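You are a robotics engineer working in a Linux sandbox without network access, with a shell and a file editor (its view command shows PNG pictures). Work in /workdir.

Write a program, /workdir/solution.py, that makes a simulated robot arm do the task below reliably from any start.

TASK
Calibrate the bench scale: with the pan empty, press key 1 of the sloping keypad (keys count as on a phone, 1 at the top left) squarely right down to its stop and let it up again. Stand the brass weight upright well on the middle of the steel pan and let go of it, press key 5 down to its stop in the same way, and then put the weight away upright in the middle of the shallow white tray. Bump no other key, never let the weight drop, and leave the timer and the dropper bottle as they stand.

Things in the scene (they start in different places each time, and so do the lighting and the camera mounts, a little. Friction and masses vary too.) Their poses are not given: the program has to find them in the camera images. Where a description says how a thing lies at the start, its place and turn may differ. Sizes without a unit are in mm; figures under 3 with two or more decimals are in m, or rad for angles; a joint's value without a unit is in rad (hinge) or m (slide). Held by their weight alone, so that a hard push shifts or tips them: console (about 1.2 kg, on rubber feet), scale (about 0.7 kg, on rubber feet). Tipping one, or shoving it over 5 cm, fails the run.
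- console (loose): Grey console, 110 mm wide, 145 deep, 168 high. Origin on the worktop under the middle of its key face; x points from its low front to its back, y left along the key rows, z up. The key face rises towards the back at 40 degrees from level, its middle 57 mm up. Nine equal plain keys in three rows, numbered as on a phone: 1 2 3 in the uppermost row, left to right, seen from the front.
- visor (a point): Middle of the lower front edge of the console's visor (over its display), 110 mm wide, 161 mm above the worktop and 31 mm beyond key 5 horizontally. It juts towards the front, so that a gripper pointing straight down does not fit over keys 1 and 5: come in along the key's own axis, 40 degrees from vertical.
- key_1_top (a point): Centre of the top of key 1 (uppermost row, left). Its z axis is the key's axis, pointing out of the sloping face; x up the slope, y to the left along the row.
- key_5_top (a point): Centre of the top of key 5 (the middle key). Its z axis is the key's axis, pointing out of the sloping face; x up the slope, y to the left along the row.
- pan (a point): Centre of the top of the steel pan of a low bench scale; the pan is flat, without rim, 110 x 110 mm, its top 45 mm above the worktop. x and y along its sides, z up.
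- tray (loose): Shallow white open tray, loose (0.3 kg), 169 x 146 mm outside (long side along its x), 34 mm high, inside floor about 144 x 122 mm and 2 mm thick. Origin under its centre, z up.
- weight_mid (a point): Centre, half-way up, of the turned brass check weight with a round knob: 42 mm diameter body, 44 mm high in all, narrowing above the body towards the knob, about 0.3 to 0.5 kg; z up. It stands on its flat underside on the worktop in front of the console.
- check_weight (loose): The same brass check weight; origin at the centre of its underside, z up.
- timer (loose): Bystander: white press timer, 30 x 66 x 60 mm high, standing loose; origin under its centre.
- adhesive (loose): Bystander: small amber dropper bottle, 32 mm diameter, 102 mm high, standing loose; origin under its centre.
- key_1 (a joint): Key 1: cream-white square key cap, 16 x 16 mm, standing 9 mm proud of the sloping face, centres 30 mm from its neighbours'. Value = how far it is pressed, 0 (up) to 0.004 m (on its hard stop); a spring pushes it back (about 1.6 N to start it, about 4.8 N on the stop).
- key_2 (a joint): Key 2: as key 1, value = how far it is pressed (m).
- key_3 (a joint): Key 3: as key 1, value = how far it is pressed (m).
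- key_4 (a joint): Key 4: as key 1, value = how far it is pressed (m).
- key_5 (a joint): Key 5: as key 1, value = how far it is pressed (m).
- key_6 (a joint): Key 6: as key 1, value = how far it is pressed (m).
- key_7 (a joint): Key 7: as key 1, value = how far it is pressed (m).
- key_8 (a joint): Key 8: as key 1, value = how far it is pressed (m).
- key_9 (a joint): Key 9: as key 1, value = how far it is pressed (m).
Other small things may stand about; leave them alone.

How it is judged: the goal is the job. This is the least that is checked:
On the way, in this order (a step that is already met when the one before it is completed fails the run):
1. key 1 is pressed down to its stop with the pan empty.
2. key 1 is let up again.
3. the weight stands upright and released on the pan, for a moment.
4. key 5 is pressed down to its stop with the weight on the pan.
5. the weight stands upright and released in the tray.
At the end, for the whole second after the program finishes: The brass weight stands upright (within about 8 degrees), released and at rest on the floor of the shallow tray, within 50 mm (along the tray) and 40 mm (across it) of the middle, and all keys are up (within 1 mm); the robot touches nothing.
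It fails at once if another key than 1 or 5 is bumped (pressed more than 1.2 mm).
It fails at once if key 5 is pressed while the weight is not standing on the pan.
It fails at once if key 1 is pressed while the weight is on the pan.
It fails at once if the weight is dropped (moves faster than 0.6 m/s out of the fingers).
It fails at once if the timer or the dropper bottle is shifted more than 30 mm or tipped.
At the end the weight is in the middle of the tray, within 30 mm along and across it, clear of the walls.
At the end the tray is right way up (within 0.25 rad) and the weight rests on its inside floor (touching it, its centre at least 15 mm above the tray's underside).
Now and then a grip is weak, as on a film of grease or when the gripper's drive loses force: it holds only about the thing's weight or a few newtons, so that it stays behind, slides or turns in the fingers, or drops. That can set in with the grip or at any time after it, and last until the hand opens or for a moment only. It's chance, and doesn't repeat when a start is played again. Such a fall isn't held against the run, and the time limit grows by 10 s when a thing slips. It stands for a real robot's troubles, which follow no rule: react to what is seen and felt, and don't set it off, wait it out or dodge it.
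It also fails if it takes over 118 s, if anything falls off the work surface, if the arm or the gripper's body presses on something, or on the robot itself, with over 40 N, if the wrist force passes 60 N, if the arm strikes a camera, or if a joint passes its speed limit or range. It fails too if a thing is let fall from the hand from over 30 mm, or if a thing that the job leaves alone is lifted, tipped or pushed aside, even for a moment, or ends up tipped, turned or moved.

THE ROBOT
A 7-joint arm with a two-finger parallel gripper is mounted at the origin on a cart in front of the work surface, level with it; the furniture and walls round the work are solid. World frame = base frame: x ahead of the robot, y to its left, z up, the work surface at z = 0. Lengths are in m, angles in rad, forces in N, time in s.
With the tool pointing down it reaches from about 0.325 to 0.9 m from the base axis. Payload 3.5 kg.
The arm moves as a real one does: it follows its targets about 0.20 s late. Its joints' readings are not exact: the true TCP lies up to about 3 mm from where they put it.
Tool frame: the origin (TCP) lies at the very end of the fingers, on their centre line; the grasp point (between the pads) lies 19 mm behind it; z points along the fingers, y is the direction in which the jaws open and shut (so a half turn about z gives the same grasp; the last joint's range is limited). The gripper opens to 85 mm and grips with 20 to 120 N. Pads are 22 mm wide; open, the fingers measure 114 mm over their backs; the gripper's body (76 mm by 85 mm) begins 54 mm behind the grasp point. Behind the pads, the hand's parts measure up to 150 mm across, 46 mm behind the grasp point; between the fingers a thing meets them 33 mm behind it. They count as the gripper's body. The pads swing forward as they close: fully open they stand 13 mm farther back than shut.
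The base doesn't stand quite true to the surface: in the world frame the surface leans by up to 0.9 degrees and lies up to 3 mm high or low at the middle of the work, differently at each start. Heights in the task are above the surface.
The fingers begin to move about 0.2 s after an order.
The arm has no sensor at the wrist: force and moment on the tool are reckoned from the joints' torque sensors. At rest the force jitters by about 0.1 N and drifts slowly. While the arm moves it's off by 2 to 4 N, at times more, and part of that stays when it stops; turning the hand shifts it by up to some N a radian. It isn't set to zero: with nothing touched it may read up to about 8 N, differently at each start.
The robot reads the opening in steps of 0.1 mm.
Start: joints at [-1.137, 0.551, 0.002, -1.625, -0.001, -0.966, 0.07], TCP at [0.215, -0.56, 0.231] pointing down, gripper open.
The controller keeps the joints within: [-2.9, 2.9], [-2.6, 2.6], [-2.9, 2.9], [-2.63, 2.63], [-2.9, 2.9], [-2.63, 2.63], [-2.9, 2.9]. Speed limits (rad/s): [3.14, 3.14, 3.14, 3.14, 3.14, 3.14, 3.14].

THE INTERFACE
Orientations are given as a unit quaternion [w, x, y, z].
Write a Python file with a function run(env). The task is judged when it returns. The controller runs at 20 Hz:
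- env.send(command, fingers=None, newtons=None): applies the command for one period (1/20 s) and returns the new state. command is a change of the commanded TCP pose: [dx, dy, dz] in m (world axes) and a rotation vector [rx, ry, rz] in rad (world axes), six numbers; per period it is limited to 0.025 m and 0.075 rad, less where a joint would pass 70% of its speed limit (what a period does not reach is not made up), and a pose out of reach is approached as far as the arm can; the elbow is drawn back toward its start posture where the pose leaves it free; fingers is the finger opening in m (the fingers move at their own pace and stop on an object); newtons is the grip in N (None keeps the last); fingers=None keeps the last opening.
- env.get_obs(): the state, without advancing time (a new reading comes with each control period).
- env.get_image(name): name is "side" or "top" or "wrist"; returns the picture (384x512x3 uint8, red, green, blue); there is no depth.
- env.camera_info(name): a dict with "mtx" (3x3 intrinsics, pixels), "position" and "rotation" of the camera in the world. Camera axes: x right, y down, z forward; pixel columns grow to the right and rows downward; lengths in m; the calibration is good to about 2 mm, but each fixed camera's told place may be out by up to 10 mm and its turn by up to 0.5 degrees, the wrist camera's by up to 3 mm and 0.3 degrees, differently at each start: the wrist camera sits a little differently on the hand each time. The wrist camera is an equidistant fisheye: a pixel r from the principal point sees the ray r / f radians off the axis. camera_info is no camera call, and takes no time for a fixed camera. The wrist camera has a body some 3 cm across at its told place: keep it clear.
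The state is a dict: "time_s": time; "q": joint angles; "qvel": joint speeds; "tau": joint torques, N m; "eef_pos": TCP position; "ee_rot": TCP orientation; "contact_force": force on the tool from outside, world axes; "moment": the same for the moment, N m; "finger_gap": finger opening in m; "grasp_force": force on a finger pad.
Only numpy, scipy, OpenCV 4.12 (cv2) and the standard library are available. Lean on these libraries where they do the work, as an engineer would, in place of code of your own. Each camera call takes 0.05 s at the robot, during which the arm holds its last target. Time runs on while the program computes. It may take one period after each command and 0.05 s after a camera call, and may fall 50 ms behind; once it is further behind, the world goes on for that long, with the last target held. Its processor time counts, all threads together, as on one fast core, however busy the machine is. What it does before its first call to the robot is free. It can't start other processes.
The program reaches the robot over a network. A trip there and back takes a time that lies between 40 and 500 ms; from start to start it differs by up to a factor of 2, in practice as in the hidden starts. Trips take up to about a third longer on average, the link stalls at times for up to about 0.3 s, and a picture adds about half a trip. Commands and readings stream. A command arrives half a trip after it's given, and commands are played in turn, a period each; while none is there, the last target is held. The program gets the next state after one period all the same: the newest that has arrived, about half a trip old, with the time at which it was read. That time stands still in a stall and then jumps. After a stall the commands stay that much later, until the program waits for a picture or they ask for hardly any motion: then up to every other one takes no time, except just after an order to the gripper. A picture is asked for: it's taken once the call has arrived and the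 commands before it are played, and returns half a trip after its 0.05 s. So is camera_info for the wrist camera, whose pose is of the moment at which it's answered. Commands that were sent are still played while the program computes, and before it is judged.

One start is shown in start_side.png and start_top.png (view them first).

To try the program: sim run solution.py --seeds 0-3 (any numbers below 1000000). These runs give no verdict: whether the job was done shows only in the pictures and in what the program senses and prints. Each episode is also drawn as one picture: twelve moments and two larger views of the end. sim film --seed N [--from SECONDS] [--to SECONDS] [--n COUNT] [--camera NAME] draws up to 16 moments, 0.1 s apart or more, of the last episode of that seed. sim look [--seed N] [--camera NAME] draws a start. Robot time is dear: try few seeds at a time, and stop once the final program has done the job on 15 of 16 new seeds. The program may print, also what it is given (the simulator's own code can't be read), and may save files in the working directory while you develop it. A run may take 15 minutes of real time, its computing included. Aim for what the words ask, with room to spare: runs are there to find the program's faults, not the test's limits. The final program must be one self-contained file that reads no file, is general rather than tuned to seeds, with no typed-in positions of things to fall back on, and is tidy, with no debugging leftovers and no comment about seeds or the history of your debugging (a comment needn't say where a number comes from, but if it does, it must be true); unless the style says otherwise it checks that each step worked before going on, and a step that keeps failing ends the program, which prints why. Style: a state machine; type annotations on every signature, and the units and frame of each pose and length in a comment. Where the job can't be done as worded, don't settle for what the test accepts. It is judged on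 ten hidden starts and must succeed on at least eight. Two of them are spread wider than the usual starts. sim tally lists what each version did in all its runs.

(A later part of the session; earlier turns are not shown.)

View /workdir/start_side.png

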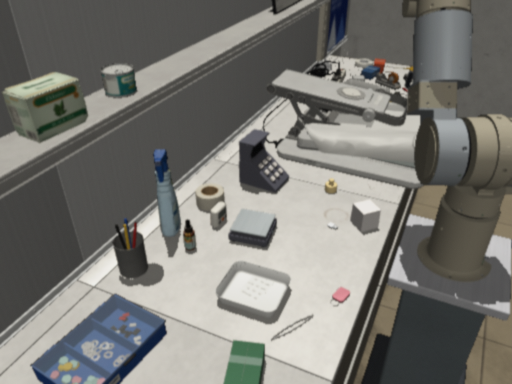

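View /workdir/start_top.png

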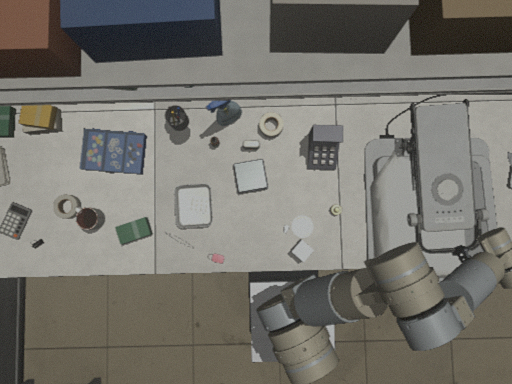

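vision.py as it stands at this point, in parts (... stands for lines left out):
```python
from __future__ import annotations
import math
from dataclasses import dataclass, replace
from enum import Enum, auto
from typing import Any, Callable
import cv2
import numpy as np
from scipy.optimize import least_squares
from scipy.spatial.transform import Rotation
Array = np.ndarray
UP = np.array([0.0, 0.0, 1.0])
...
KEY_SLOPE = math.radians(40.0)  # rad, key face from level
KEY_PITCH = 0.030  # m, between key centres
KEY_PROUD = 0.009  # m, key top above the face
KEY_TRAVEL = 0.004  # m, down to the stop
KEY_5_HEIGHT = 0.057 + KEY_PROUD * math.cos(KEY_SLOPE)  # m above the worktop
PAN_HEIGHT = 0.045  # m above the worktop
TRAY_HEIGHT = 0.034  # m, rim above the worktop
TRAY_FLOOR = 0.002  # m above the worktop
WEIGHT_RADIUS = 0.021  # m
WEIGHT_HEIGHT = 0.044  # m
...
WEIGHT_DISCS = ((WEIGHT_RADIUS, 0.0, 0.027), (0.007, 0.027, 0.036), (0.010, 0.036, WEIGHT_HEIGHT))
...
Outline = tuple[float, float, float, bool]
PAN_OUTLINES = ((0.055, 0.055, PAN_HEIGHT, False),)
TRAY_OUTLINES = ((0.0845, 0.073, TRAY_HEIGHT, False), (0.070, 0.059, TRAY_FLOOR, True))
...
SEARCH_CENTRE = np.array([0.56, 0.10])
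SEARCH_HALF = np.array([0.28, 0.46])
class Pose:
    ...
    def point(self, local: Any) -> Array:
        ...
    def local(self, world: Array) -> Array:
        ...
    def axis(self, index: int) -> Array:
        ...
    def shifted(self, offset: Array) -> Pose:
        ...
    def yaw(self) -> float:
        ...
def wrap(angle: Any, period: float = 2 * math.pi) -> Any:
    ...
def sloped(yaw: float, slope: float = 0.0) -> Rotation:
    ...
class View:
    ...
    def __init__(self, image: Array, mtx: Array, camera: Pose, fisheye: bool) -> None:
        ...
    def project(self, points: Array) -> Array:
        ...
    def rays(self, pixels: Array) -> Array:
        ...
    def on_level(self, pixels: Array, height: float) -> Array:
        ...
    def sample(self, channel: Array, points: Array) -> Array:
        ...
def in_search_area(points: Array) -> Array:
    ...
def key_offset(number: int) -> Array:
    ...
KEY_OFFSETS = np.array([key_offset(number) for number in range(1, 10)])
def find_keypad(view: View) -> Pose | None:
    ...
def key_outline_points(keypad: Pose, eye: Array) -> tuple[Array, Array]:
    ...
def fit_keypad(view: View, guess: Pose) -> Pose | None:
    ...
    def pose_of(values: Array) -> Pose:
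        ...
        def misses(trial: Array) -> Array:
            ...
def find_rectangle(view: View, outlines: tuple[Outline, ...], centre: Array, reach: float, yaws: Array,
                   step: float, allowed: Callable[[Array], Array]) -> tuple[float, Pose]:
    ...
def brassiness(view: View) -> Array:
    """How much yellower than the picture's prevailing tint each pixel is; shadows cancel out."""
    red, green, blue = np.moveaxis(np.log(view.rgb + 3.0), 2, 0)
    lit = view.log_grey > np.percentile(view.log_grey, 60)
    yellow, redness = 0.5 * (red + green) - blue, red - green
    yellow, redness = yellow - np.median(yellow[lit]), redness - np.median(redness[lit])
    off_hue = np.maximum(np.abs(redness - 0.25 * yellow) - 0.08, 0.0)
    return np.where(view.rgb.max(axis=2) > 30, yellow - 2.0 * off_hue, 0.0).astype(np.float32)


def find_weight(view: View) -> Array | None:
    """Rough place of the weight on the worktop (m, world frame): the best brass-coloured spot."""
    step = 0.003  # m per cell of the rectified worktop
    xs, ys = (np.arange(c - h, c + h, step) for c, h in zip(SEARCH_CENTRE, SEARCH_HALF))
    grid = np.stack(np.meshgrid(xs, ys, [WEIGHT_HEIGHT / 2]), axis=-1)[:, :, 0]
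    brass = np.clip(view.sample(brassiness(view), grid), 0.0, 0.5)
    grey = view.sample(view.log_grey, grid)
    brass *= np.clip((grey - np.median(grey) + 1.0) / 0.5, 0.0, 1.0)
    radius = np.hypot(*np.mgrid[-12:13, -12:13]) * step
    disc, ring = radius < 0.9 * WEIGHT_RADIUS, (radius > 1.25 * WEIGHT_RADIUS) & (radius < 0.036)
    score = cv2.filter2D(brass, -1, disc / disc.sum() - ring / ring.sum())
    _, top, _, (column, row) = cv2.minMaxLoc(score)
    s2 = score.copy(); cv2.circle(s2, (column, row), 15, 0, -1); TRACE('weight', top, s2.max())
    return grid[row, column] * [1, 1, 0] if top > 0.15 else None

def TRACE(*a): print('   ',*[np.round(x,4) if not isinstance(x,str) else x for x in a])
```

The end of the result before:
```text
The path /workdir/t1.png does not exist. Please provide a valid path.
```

```bash
cd /workdir; python3 -c "
import cv2,numpy as np
np.set_printoptions(linewidth=200)
for s,(x,y) in ((4,(290,189)),(5,(304,210)),(0,(333,225))):
    im=cv2.imread(f'looks/top_{s}.png')[...,::-1].astype(float)
    print(s,im[y-3:y+4,x-3:x+4].mean((0,1)),np.median(im[y+10:y+25,x-5:x+25].reshape(-1,3),0),np.median(im[130:270,100:350].reshape(-1,3),0))
out=[]
for s in range(60):
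    im=cv2.imread(f'looks/top_{s}.png');out.append(cv2.resize(im,None,fx=1.5,fy=1.5)[150:400,235:565])
for j in range(2):cv2.imwrite(f't{j}.png',np.vstack([np.hstack(out[i:i+5]) for i in range(j*30,j*30+30,5)]))
"
```

View /workdir/t0.png

```text
4 [159.51020408 162.14285714 135.7755102 ] [167. 172. 163.] [166. 171. 161.]
5 [153.97959184 155.75510204 131.87755102] [161. 167. 154.] [163. 168. 152.]
0 [189.81632653 167.32653061 118.91836735] [158. 151. 136.] [160. 153. 138.]
```

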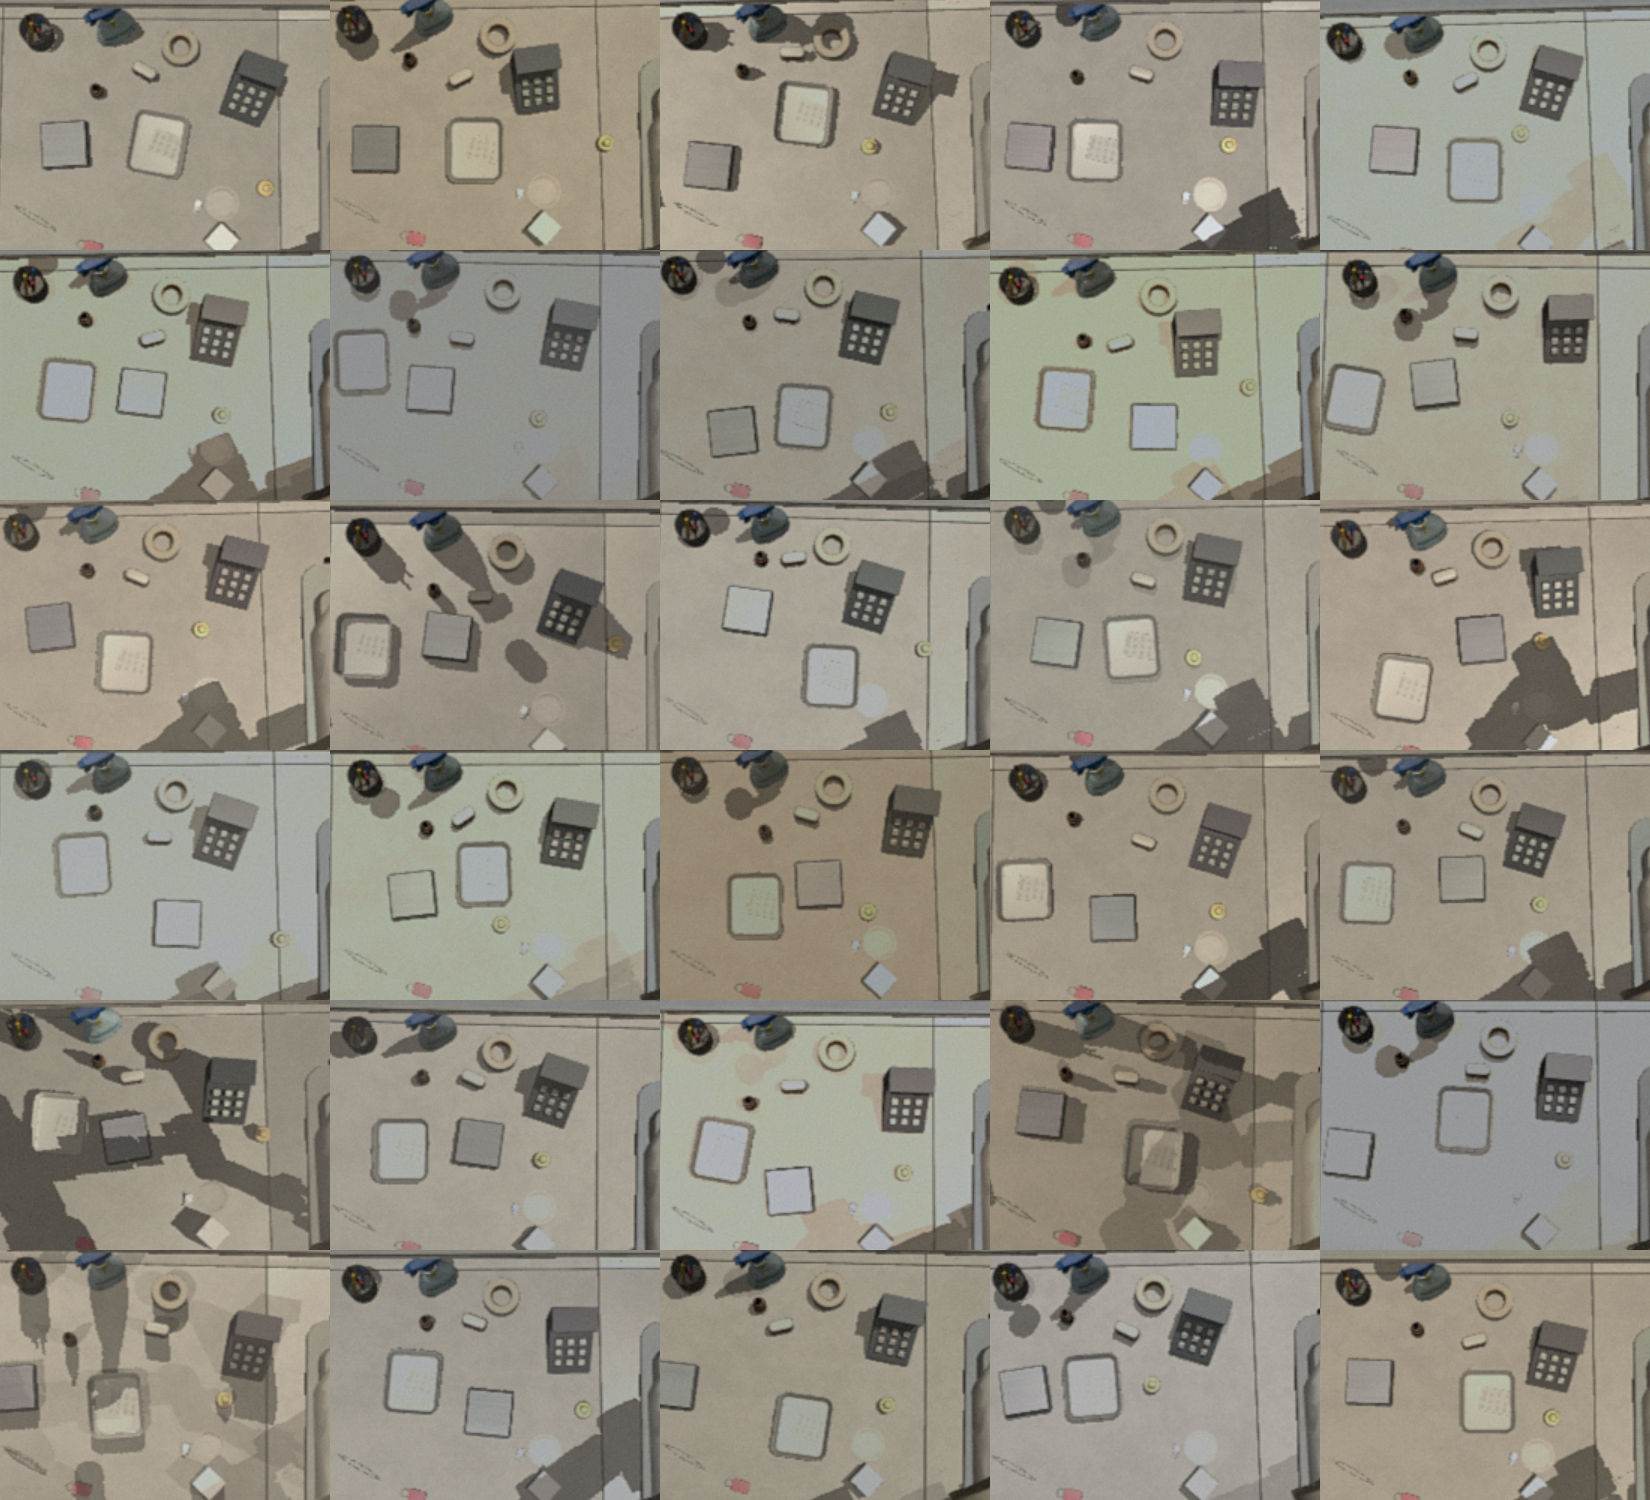

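```bash
cd /workdir; python3 - <<'E'
s=open('vision.py').read()
s=s.replace("off_hue = np.maximum(np.abs(redness - 0.25 * yellow) - 0.08, 0.0)","off_hue = np.maximum(np.abs(redness) - 0.4 * np.abs(yellow) - 0.08, 0.0)")
s=s.replace("np.clip(view.sample(brassiness(view), grid), 0.0, 0.5)","np.clip(view.sample(brassiness(view), grid), -0.2, 0.6)")
s=s.replace("""    score = cv2.filter2D(brass, -1, disc / disc.sum() - ring / ring.sum())
""","""    sector = np.floor(np.arctan2(*np.mgrid[-12:13, -12:13]) / (math.pi / 3)) % 6
    parts = [(disc & (sector == i), ring & (sector == i)) for i in range(6)]
    contrasts = np.array([cv2.filter2D(brass, -1, a / a.sum() - b / b.sum()) for a, b in parts])
    score = 0.5 * (contrasts.mean(axis=0) + contrasts.min(axis=0))
""").replace("top > 0.15","top > 0.03")
open('vision.py','w').write(s)
E
python3 t1.py
```

View /workdir/t0.png

View /workdir/t1.png

```text
0 [0.41 0.27 0.08] 0.63 0.74 t=0.33 k [ 0.62 -0.11] -20 w [ 0.4  -0.16] [-0.192 -0.123] tray [0.51 0.12] -10 pan [0.51 0.35]
1 [0.37 0.23 0.03] 0.49 0.69 t=0.30 k [ 0.65 -0.01] 8 w [ 0.52 -0.19] [-0.152 -0.155] tray [0.5  0.15] 2 pan [0.5  0.41]
2 [0.42 0.24 0.04] 0.67 0.71 t=0.33 k [ 0.62 -0.09] -16 w [ 0.51 -0.01] [-0.13   0.037] tray [0.59 0.15] -10 pan [0.46 0.4 ]
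3 [0.36 0.22 0.04] 0.63 0.66 t=0.33 k [ 0.61 -0.11] -4 w [ 0.51 -0.09] [-0.097  0.006] tray [0.5  0.25] -2 pan [0.51 0.41]
4 [0.42 0.1  0.06] 0.66 0.76 t=0.30 k [ 0.63 -0.06] -16 w [0.54 0.01] [-0.11   0.034] tray [0.45 0.12] -2 pan [0.5  0.33]
5 [0.41 0.09 0.06] 0.70 0.72 t=0.32 k [ 0.64 -0.03] -10 w [ 0.46 -0.04] [-0.179 -0.047] tray [0.52 0.35] -6 pan [0.52 0.16]
6 [0.28 0.07 0.04] 0.47 0.73 t=0.32 k [ 0.63 -0.08] -10 w [ 0.45 -0.01] [-0.189  0.042] tray [0.6  0.44] -2 pan [0.53 0.26]
7 [0.46 0.1  0.04] 0.73 0.76 t=0.29 k [ 0.65 -0.  ] -12 w [ 0.47 -0.06] [-0.164 -0.095] tray [0.46 0.15] -6 pan [0.42 0.33]
8 [0.32 0.11 0.07] 0.66 0.75 t=0.29 k [ 0.61 -0.01] 4 w [ 0.53 -0.14] [-0.088 -0.125] tray [0.5  0.33] -6 pan [0.43 0.1 ]
9 [0.32 0.08 0.04] 0.57 0.74 t=0.30 k [ 0.65 -0.11] 0 w [0.45 0.04] [-0.201  0.146] tray [0.5  0.44] -10 pan [0.54 0.23]
10 [0.35 0.19 0.08] 0.55 0.67 t=0.32 k [ 0.66 -0.08] -14 w [0.55 0.01] [-0.131  0.052] tray [0.47 0.2 ] 2 pan [0.55 0.4 ]
11 [0.41 0.28 0.04] 0.58 0.72 t=0.30 k [ 0.58 -0.07] -22 w [ 0.51 -0.21] [-0.008 -0.149] tray [0.51 0.44] -2 pan [0.53 0.22]
12 [0.42 0.09 0.03] 0.69 0.77 t=0.31 k [ 0.6  -0.01] -16 w [ 0.5  -0.16] [-0.061 -0.168] tray [0.43 0.08] -6 pan [0.6 0.3]
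13 [0.37 0.19 0.03] 0.64 0.71 t=0.29 k [ 0.67 -0.04] -12 w [0.48 0.  ] [-0.191 -0.002] tray [0.51 0.16] 2 pan [0.52 0.35]
14 [0.42 0.25 0.05] 0.68 0.78 t=0.30 k [ 0.63 -0.09] 6 w [ 0.52 -0.05] [-0.109  0.051] tray [0.4  0.31] -6 pan [0.52 0.11]
15 [0.34 0.08 0.05] 0.60 0.79 t=0.28 k [ 0.64 -0.04] -18 w [ 0.4  -0.19] [-0.177 -0.216] tray [0.59 0.31] 2 pan [0.44 0.07]
16 [0.39 0.11 0.04] 0.69 0.73 t=0.29 k [ 0.63 -0.08] -8 w [0.44 0.08] [-0.219  0.138] tray [0.57 0.13] 2 pan [0.51 0.31]
17 [0.28 0.13 0.04] 0.51 0.78 t=0.30 k [ 0.66 -0.11] -10 w [ 0.47 -0.01] [-0.212  0.059] tray [0.49 0.28] -6 pan [0.54 0.11]
18 [0.34 0.23 0.06] 0.63 0.74 t=0.30 k [ 0.61 -0.05] -18 w [ 0.47 -0.06] [-0.136 -0.055] tray [0.52 0.43] 2 pan [0.45 0.21]
19 [0.44 0.12 0.07] 0.62 0.75 t=0.30 k [ 0.62 -0.01] -16 w [ 0.49 -0.04] [-0.113 -0.061] tray [0.52 0.4 ] -2 pan [0.55 0.16]
20 [0.41 0.21 0.1 ] 0.38 0.75 t=0.29 k [ 0.61 -0.06] -4 w [ 0.54 -0.15] [-0.067 -0.098] tray [0.57 0.39] -6 pan [0.53 0.2 ]
21 [0.28 0.15 0.04] 0.67 0.71 t=0.29 k [ 0.62 -0.05] -20 w [ 0.48 -0.02] [-0.143 -0.027] tray [0.5  0.34] 2 pan [0.52 0.13]
22 [0.45 0.13 0.06] 0.68 0.83 t=0.30 k [ 0.59 -0.11] -2 w [ 0.44 -0.1 ] [-0.153 -0.002] tray [0.5  0.36] -10 pan [0.39 0.19]
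23 [0.4  0.26 0.07] 0.40 0.65 t=0.30 k [ 0.64 -0.03] -18 w [ 0.39 -0.16] [-0.2   -0.203] tray [0.48 0.1 ] -6 pan [0.59 0.39]
24 [0.41 0.09 0.07] 0.55 0.67 t=0.31 k [ 0.63 -0.09] -4 w [ 0.48 -0.1 ] [-0.15  -0.021] tray [0.58 0.15] -6 pan [0.49 0.45]
25 [0.26 0.23 0.04] 0.40 0.67 t=0.30 k [ 0.6  -0.11] -12 w [ 0.5  -0.05] [-0.11   0.033] tray [0.49 0.23] 2 pan [0.53 0.48]
26 [0.37 0.13 0.08] 0.71 0.74 t=0.31 k [ 0.61 -0.09] 2 w [ 0.48 -0.13] [-0.141 -0.027] tray [0.55 0.31] -6 pan [0.47 0.12]
27 [0.29 0.18 0.06] 0.69 0.71 t=0.31 k [ 0.65 -0.08] -12 w [ 0.49 -0.06] [-0.158 -0.018] tray [0.43 0.16] -10 pan [0.54 0.48]
28 [0.36 0.13 0.03] 0.60 0.75 t=0.31 k [ 0.65 -0.01] -18 w [0.54 0.11] [-0.147  0.07 ] tray [0.53 0.26] 6 pan [0.52 0.43]
29 [0.4  0.2  0.07] 0.65 0.71 t=0.30 k [ 0.58 -0.07] -12 w [ 0.45 -0.07] [-0.12  -0.027] tray [0.49 0.09] -2 pan [0.54 0.39]
30 [0.44 0.25 0.04] 0.66 0.76 t=0.30 k [ 0.61 -0.08] -4 w [ 0.41 -0.16] [-0.197 -0.096] tray [0.5  0.34] 2 pan [0.47 0.08]
31 [0.44 0.08 0.08] 0.76 0.77 t=0.29 k [ 0.65 -0.11] -6 w [ 0.28 -0.36] [-0.345 -0.292] tray [0.62 0.25] 6 pan [0.53 0.42]
32 [0.37 0.12 0.04] 0.61 0.78 t=0.29 k [ 0.6  -0.05] -10 w [ 0.42 -0.12] [-0.166 -0.099] tray [0.53 0.51] -2 pan [0.39 0.29]
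33 [0.49 0.2  0.05] 0.62 0.72 t=0.28 k [ 0.6  -0.08] -12 w [ 0.43 -0.12] [-0.156 -0.079] tray [0.39 0.2 ] -10 pan [0.48 0.41]
34 [0.34 0.1  0.05] 0.54 0.78 t=0.29 k [ 0.61 -0.03] 0 w [ 0.48 -0.04] [-0.13  -0.019] tray [0.61 0.38] 2 pan [0.47 0.18]
35 [0.3  0.17 0.06] 0.70 0.75 t=0.30 k [ 0.61 -0.07] 6 w [ 0.52 -0.16] [-0.096 -0.075] tray [0.61 0.34] -10 pan [0.52 0.12]
36 [0.34 0.13 0.05] 0.58 0.62 t=0.30 k [ 0.59 -0.09] -8 w [ 0.43 -0.08] [-0.158 -0.012] tray [0.46 0.14] -2 pan [0.54 0.45]
37 [0.4  0.11 0.04] 0.70 0.69 t=0.29 k [ 0.62 -0.06] -2 w [0.5  0.03] [-0.127  0.086] tray [0.43 0.22] -2 pan [0.45 0.42]
38 [0.34 0.12 0.03] 0.70 0.71 t=0.29 k [ 0.61 -0.11] -2 w [ 0.45 -0.01] [-0.166  0.094] tray [0.5  0.42] -10 pan [0.5  0.25]
39 [0.41 0.15 0.07] 0.68 0.81 t=0.27 k [ 0.64 -0.08] -10 w [ 0.52 -0.2 ] [-0.095 -0.141] tray [0.59 0.39] 2 pan [0.46 0.21]
40 [0.39 0.14 0.04] 0.66 0.81 t=0.29 k [ 0.63 -0.07] -20 w [ 0.4  -0.16] [-0.178 -0.165] tray [0.44 0.34] -10 pan [0.46 0.1 ]
41 [0.41 0.23 0.05] 0.72 0.74 t=0.29 k [ 0.63 -0.04] 2 w [0.5  0.05] [-0.131  0.091] tray [0.48 0.36] 6 pan [0.58 0.17]
42 [0.3  0.08 0.04] 0.50 0.72 t=0.29 k [ 0.61 -0.07] -2 w [ 0.47 -0.03] [-0.147  0.039] tray [0.42 0.2 ] 2 pan [0.41 0.36]
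43 [0.35 0.23 0.05] 0.72 0.67 t=0.30 k [ 0.65 -0.12] 6 w [ 0.42 -0.15] [-0.229 -0.002] tray [0.46 0.13] 6 pan [0.58 0.33]
44 [0.34 0.26 0.05] 0.61 0.66 t=0.28 k [ 0.6  -0.11] 8 w [ 0.47 -0.16] [-0.14  -0.038] tray [0.42 0.23] -2 pan [0.53 0.44]
45 [0.36 0.26 0.06] 0.51 0.64 t=0.28 k [ 0.61 -0.06] 4 w [0.49 0.03] [-0.122  0.096] tray [0.58 0.37] 6 pan [0.6  0.14]
46 [0.38 0.15 0.03] 0.70 0.79 t=0.30 k [ 0.67 -0.13] 0 w [ 0.51 -0.04] [-0.157  0.093] tray [0.51 0.1 ] -2 pan [0.56 0.28]
47 [0.38 0.14 0.04] 0.70 0.70 t=0.28 k [ 0.65 -0.05] -14 w [ 0.51 -0.07] [-0.13  -0.055] tray [0.52 0.23] 2 pan [0.53 0.44]
48 [0.35 0.18 0.05] 0.68 0.76 t=0.28 k [ 0.6  -0.06] 2 w [ 0.55 -0.23] [-0.059 -0.169] tray [0.49 0.43] -10 pan [0.43 0.26]
49 [0.29 0.15 0.06] 0.67 0.70 t=0.29 k [ 0.6  -0.08] -4 w [0.48 0.07] [-0.129  0.135] tray [0.51 0.23] -2 pan [0.48 0.43]
50 [0.38 0.27 0.08] 0.67 0.68 t=0.29 k [ 0.63 -0.04] 6 w [ 0.5  -0.23] [-0.157 -0.175] tray [0.51 0.2 ] -2 pan [0.52 0.37]
51 [0.32 0.17 0.06] 0.59 0.81 t=0.30 k [ 0.66 -0.07] -16 w [ 0.46 -0.2 ] [-0.153 -0.181] tray [0.5  0.38] 2 pan [0.48 0.08]
52 [0.47 0.27 0.1 ] 0.44 0.69 t=0.28 k [ 0.63 -0.05] -20 w [ 0.47 -0.07] [-0.145 -0.07 ] tray [0.49 0.12] 2 pan [0.48 0.34]
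53 [0.4  0.26 0.04] 0.59 0.76 t=0.28 k [ 0.59 -0.07] 6 w [ 0.41 -0.24] [-0.197 -0.153] tray [0.54 0.42] -6 pan [0.46 0.26]
54 [0.37 0.07 0.06] 0.68 0.73 t=0.27 k [ 0.6  -0.06] -4 w [ 0.47 -0.13] [-0.129 -0.075] tray [0.44 0.31] 2 pan [0.56 0.1 ]
55 [0.4  0.13 0.05] 0.54 0.76 t=0.29 k [ 0.65 -0.01] -12 w [ 0.48 -0.18] [-0.136 -0.201] tray [0.54 0.46] -2 pan [0.57 0.24]
56 [0.39 0.26 0.07] 0.68 0.73 t=0.28 k [ 0.63 -0.11] 2 w [0.51 0.07] [-0.117  0.176] tray [0.5  0.23] 2 pan [0.5 0.5]
57 [0.37 0.14 0.05] 0.65 0.79 t=0.28 k [ 0.61 -0.09] -10 w [ 0.48 -0.07] [-0.139 -0.003] tray [0.57 0.38] -2 pan [0.38 0.17]
58 [0.36 0.21 0.05] 0.60 0.76 t=0.30 k [ 0.62 -0.  ] -14 w [ 0.45 -0.06] [-0.145 -0.095] tray [0.56 0.33] -6 pan [0.53 0.16]
59 [0.38 0.12 0.04] 0.56 0.71 t=0.30 k [ 0.62 -0.01] -8 w [ 0.47 -0.05] [-0.14  -0.053] tray [0.5  0.41] 2 pan [0.41 0.14]
```

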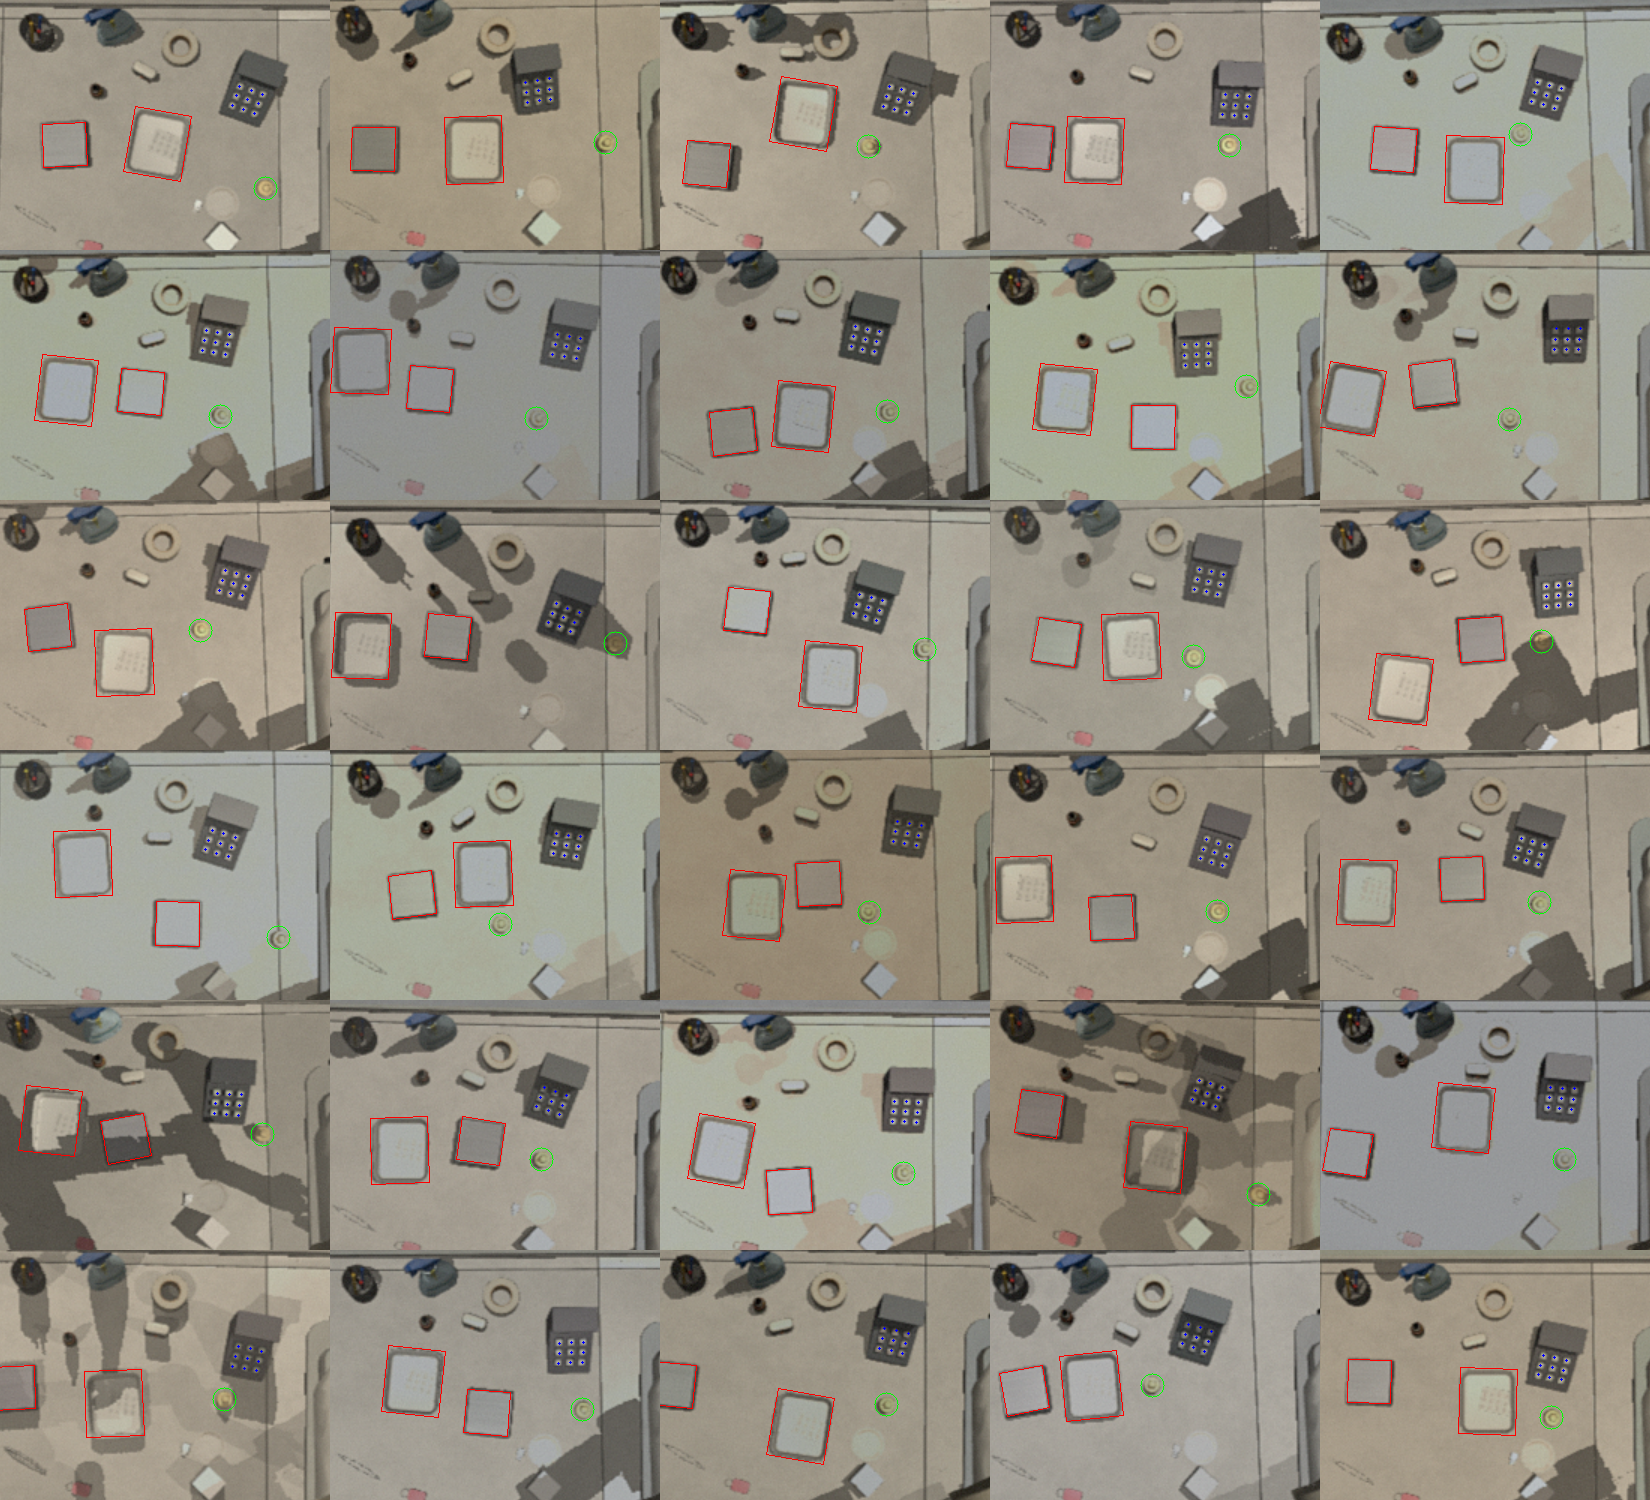

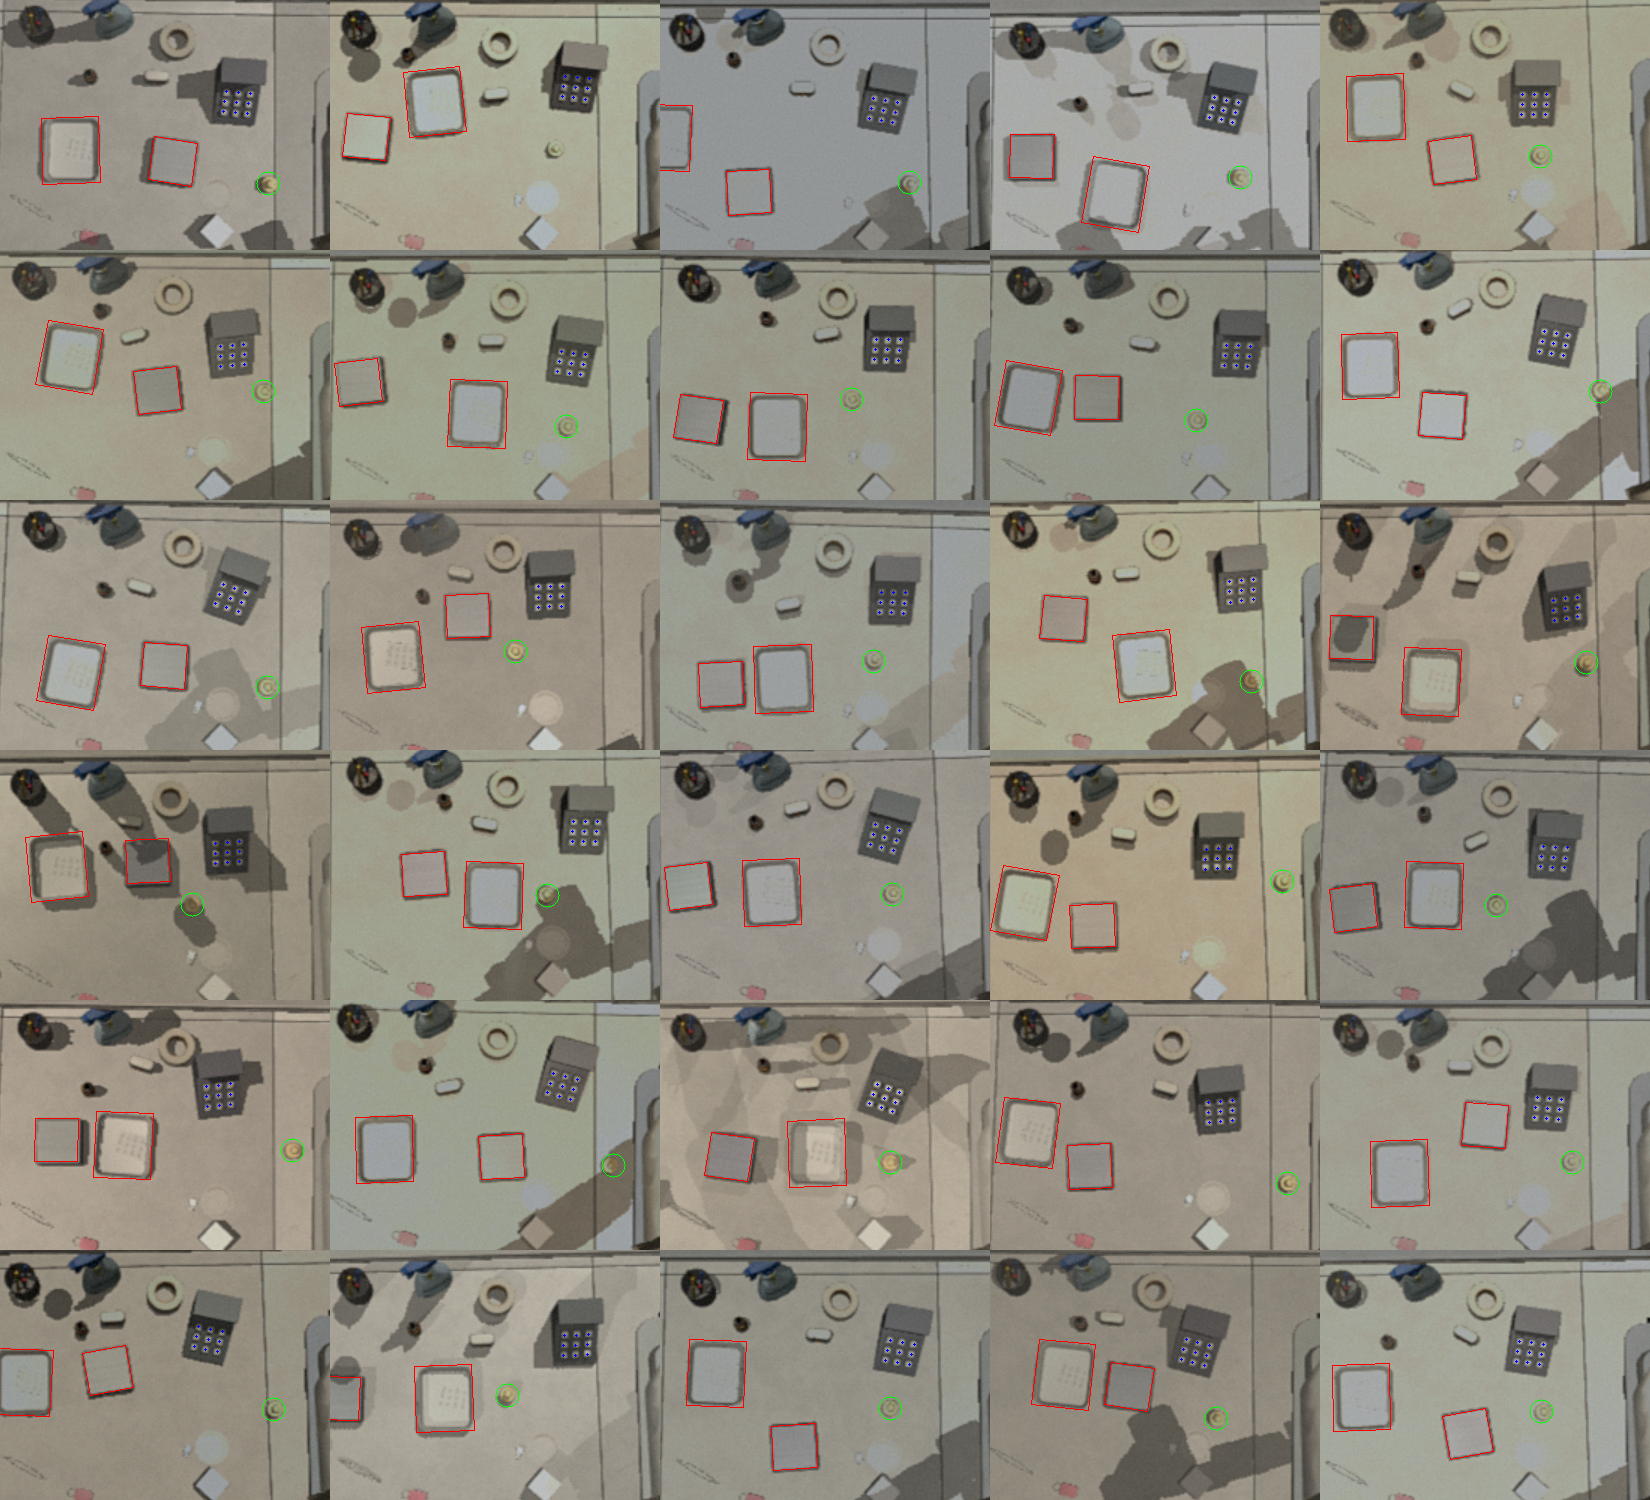

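```bash
cd /workdir; (cat vision.py; sed -n '1,/^def run/p' p1.py | sed '$d'; cat <<'E'
def V(s,f): return View(s[0],s[1]['mtx'],Pose(s[1]['position'],Q(s[1]['rotation'])),f)
def run(env):
    a=A(env)
    a.shot('b_top','top');a.shot('b_side','side')
    v=V(a.shots['b_top'],False);k=find_keypad(v);w=v.on_level(np.array([306.7,198.7]),.03);w[2]=0
    C=np.append(SEARCH_CENTRE,0);cc=k.position
    far=lambda g,p,d:np.linalg.norm(g[...,:2]-p[:2],axis=-1)>d
    st,tray=find_rectangle(v,TRAY_OUTLINES,C,.48,np.radians(np.arange(-90,90,4)),.003,lambda g:in_search_area(g)&far(g,cc,.11))
    sp,pan=find_rectangle(v,PAN_OUTLINES,C,.48,np.radians(np.arange(-45,45,4)),.003,lambda g:in_search_area(g)&far(g,cc,.12)&far(g,tray.position,.11))
    print(k.position,w,tray.position,pan.position)
    def sync(): a.p=a.o['eef_pos'].copy();a.r=Q(a.o['ee_rot'])
    a.move(a.p+[0,0,.10]);a.move([w[0],w[1],.3],tool(0))
    a.move(w+[0,0,.11]);a.shot('b_w1');sync()
    a.move(w+[-.04,0,.11]);a.shot('b_w2')
    a.move(tray.position+[-.04,0,.2]);a.shot('b_tray')
    a.move(pan.position+[-.04,0,.2]);a.shot('b_pan')
    a.move([k.position[0]-.11,k.position[1],.2])
    T=tool(k.yaw(),KEY_SLOPE)
    a.move(k.point([0,0,.08]),T,w=.7);a.shot('b_k1');sync()
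    k=fit_keypad(V(a.shots['b_k1'],True),k);T=tool(k.yaw(),KEY_SLOPE)
    a.move(k.point([0,0,.06]),T);a.shot('b_k2');fit_keypad(V(a.shots['b_k2'],True),k)
    a.wait(.5,fingers=0)
    a.move(k.point([.03,.03,.008]),T,v=.1);a.shot('b_k3')
    f0=a.o['contact_force'];n=k.axis(2)
    def pr(): print('%.2f cmd %.2f'%(a.o['time_s'],k.local(a.p)[2]*1e3),(k.local(a.o['eef_pos'])*1e3).round(2),k.rotation.inv().apply(a.o['contact_force']-f0).round(1),a.o['q'][4:6].round(2))
    for i in range(170):
        a.step(a.p-n*.00015,a.r)
        if i%3==0:pr()
        if (a.o['contact_force']-f0)@n>11:break
    for i in range(30):
        a.step(a.p,a.r)
        if i%3==0:pr()
    a.shot('b_k4')
    a.move(k.point([.03,.03,.08]),v=.1)
    a.move([k.position[0]-.11,k.position[1],.2],tool(0),w=.7,fingers=.085);a.shot('b_x')
    pickle.dump((a.shots,a.log),open('d/b.pk','wb'))
E
) > p2.py; sim run p2.py --seeds 31; python3 -c "
import cv2,numpy as np
ims=[cv2.imread(f'd/b_{i}.png') for i in 'side w1 w2 tray pan k1 k2 k3 k4'.split()]
cv2.imwrite('t.png',np.vstack([np.hstack(ims[i:i+3]) for i in (0,3,6)]))"
```

View /workdir/t.png

```text
seed 31: ran (38.28 s, 0.31 s of it while the program computed)
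  peaks (forces smoothed over 0.04 s; joint_speed as a share of its limit): {'wrist_N': 20.25, 'joint_speed': 0.39}
  printed:
    b_top 1.0083 err [ 0.1395  0.0793 -0.0623] q [-1.1369  0.5603  0.0034 -1.63    0.0001 -0.9655  0.0703] he [-0.6299 -0.3355 -1.6429] [0.1331 0.0431 0.3644] [-3.9897 -1.8239  0.8583]
    b_side 2.1083 err [ 0.1206  0.0808 -0.0705] q [-1.1369  0.5603  0.0034 -1.63    0.0001 -0.9655  0.0703] he [-1.6333 -0.4524 -0.5834] [0.817  0.7752 1.3619] [-3.8461 -1.8638  0.8544]
        keypad 0.4356
    [ 0.6509 -0.1283  0.0639] [ 0.4971 -0.0788  0.    ] [0.6214 0.2331 0.    ] [0.5266 0.4071 0.    ]
    b_w1 8.15 err [ 0.6952 -4.0668  7.2133] q [-0.1194  0.563   0.0501 -2.0166 -0.0508 -0.5482 -0.0329] he [ 0.074  -0.0239 -0.1432] [-0.2324 -0.2297  1.558 ] [-4.8441 -1.6599  1.6145]
    b_w2 10.15 err [-0.2071  0.0096 -0.0405] q [-0.0714  0.5488 -0.0139 -2.1025  0.0165 -0.476  -0.0968] he [ 0.074  -0.0239 -0.1432] [-0.2324 -0.2297  1.558 ] [-5.6988 -1.8623  0.0143]
    b_tray 13.1917 err [-0.2655 -0.0119 -0.055 ] q [ 0.4462  0.6184  0.0081 -1.5954 -0.0147 -0.9155  0.4628] he [ 0.074  -0.0238 -0.1432] [-0.2324 -0.2297  1.5581] [-6.2072 -2.119  -0.3959]
    b_pan 15.5667 err [-0.2036 -0.0348 -0.0334] q [ 0.758   0.6302  0.0154 -1.5715 -0.0245 -0.9305  0.7861] he [ 0.0741 -0.0238 -0.1432] [-0.2324 -0.2298  1.5581] [-5.3828 -2.3252 -0.7278]
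    b_k1 21.1167 err [-0.2128  0.002  -0.0093] q [-0.3211  0.5837  0.2248 -2.3184  0.175   0.4545 -0.2577] he [ 0.0741 -0.0239 -0.1432] [-0.2323 -0.2297  1.558 ] [-7.0644 -0.7484  0.3341]
        keyfit 0.9074 0.3457 [ 0.6354 -0.1353  0.0667 -0.121 ]
    b_k2 22.875 err [-0.153   0.0267 -0.0754] q [-0.3011  0.6223  0.1843 -2.3217  0.132   0.4972 -0.2075] he [ 0.074  -0.0239 -0.1432] [-0.2325 -0.2299  1.558 ] [-7.6273 -0.697   0.2986]
        keyfit 0.9352 0.3403 [ 0.6356 -0.1351  0.0671 -0.125 ]
    b_k3 25.8083 err [-0.18    0.0282 -0.1463] q [-0.1687  0.7142  0.1043 -2.1611  0.1718  0.436  -0.1757] he [ 0.074  -0.0239 -0.1432] [-0.2324 -0.2297  1.5581] [-7.3586 -1.395  -0.9027]
    25.87 cmd 7.85 [29.78 30.02  8.  ] [-0.  0. -0.] [0.17 0.44]
    25.99 cmd 7.40 [29.86 30.01  8.  ] [-0.2  0.   0.1] [0.17 0.44]
    26.17 cmd 6.95 [29.92 30.01  7.99] [-0.1 -0.1  0.2] [0.17 0.44]
    26.30 cmd 6.50 [29.97 30.    7.73] [-0.1  0.1  0.2] [0.17 0.44]
    26.47 cmd 6.05 [29.93 30.02  7.26] [ 0.  -0.   0.5] [0.17 0.44]
    26.59 cmd 5.60 [29.92 30.03  6.88] [-0.1  0.1  0.6] [0.17 0.44]
    26.77 cmd 5.15 [29.93 30.02  6.37] [-0.1 -0.   0.7] [0.16 0.44]
    26.92 cmd 4.70 [29.94 30.02  5.96] [-0.2 -0.2  0.9] [0.16 0.44]
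    27.06 cmd 4.25 [29.96 30.01  5.56] [-0.3  0.1  0.6] [0.16 0.44]
    27.22 cmd 3.80 [29.95 30.02  5.08] [-0.1  0.   0.3] [0.16 0.44]
    27.32 cmd 3.35 [29.96 30.01  4.78] [-0.  -0.2  0.3] [0.16 0.44]
    27.49 cmd 2.90 [29.95 30.01  4.26] [-0.3 -0.4  0.7] [0.16 0.44]
    27.67 cmd 2.45 [29.95 30.01  3.74] [-0.5 -0.5  0.8] [0.16 0.44]
    27.80 cmd 2.00 [29.96 30.    3.34] [-0.5 -0.6  0.7] [0.15 0.44]
    27.97 cmd 1.55 [29.96 30.02  2.83] [-0.4 -0.8  0.6] [0.15 0.44]
    28.09 cmd 1.10 [29.92 30.03  2.46] [-0.5 -0.8  0.8] [0.15 0.44]
    28.25 cmd 0.65 [29.96 30.    2.01] [-0.6 -0.5  2.2] [0.15 0.44]
    28.42 cmd 0.20 [29.96 30.03  1.57] [-0.7 -0.3  2.7] [0.15 0.44]
    28.57 cmd -0.25 [29.97 30.02  1.09] [-0.4 -0.   3.3] [0.15 0.44]
    28.72 cmd -0.70 [29.97 30.05  0.62] [-0.1  0.4  4. ] [0.15 0.44]
    28.85 cmd -1.15 [29.97 30.03  0.22] [-0.2  0.2  4.2] [0.15 0.44]
    29.01 cmd -1.60 [29.99 30.01 -0.25] [0.1 0.1 4.7] [0.15 0.44]
    29.16 cmd -2.05 [29.99 30.04 -0.71] [0.1 0.  4.8] [0.15 0.44]
    29.30 cmd -2.50 [30.   30.04 -1.13] [ 0.2 -0.2  5.1] [0.15 0.44]
    29.47 cmd -2.95 [30.   30.03 -1.64] [0.4 0.  5.5] [0.15 0.44]
    29.58 cmd -3.40 [30.03 30.05 -1.98] [0.4 0.  5.9] [0.15 0.44]
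    29.77 cmd -3.85 [30.01 30.05 -2.27] [ 0.9  0.9 12.2] [0.15 0.44]
    29.82 cmd -3.85 [30.   30.03 -2.3 ] [ 0.9  1.1 13.7] [0.15 0.44]
    29.95 cmd -3.85 [30.01 30.02 -2.43] [ 1.3  1.4 18.1] [0.15 0.44]
    30.07 cmd -3.85 [30.03 30.03 -2.53] [ 1.4  2.1 22.3] [0.15 0.44]
    30.27 cmd -3.85 [30.58 29.88 -2.96] [ 2.1  2.2 20.3] [0.15 0.45]
    30.41 cmd -3.85 [30.6  29.89 -2.97] [ 2.   1.9 20.1] [0.15 0.45]
    30.55 cmd -3.85 [30.6  29.9  -2.97] [ 2.   1.8 20.2] [0.15 0.45]
    30.72 cmd -3.85 [30.63 29.9  -2.97] [ 1.9  1.8 20.2] [0.15 0.45]
    30.86 cmd -3.85 [30.61 29.91 -2.97] [ 2.   1.8 20.3] [0.15 0.45]
    30.93 cmd -3.85 [30.6  29.89 -2.97] [ 2.   1.8 20.2] [0.15 0.45]
    31.17 cmd -3.85 [30.61 29.89 -2.97] [ 1.9  1.8 20.2] [0.15 0.45]
    b_k4 32.5583 err [-0.0994 -0.0992  1.0727] q [-0.1528  0.7415  0.0833 -2.1421  0.1454  0.4454 -0.1449] he [ 0.074  -0.0239 -0.1432] [-0.2324 -0.2298  1.558 ] [-18.5088   1.8017  15.8368]
    b_x 36.7583 err [-0.0417  0.0033 -0.0304] q [-0.1804  0.5017  0.0066 -1.8193 -0.0044 -0.8206 -0.1714] he [ 0.074  -0.0239 -0.1432] [-0.2325 -0.2298  1.558 ] [-5.6739 -1.992  -0.512 ]
seed 31 drawn, picture: /workdir/pics/film_3_31.png
1 run
```

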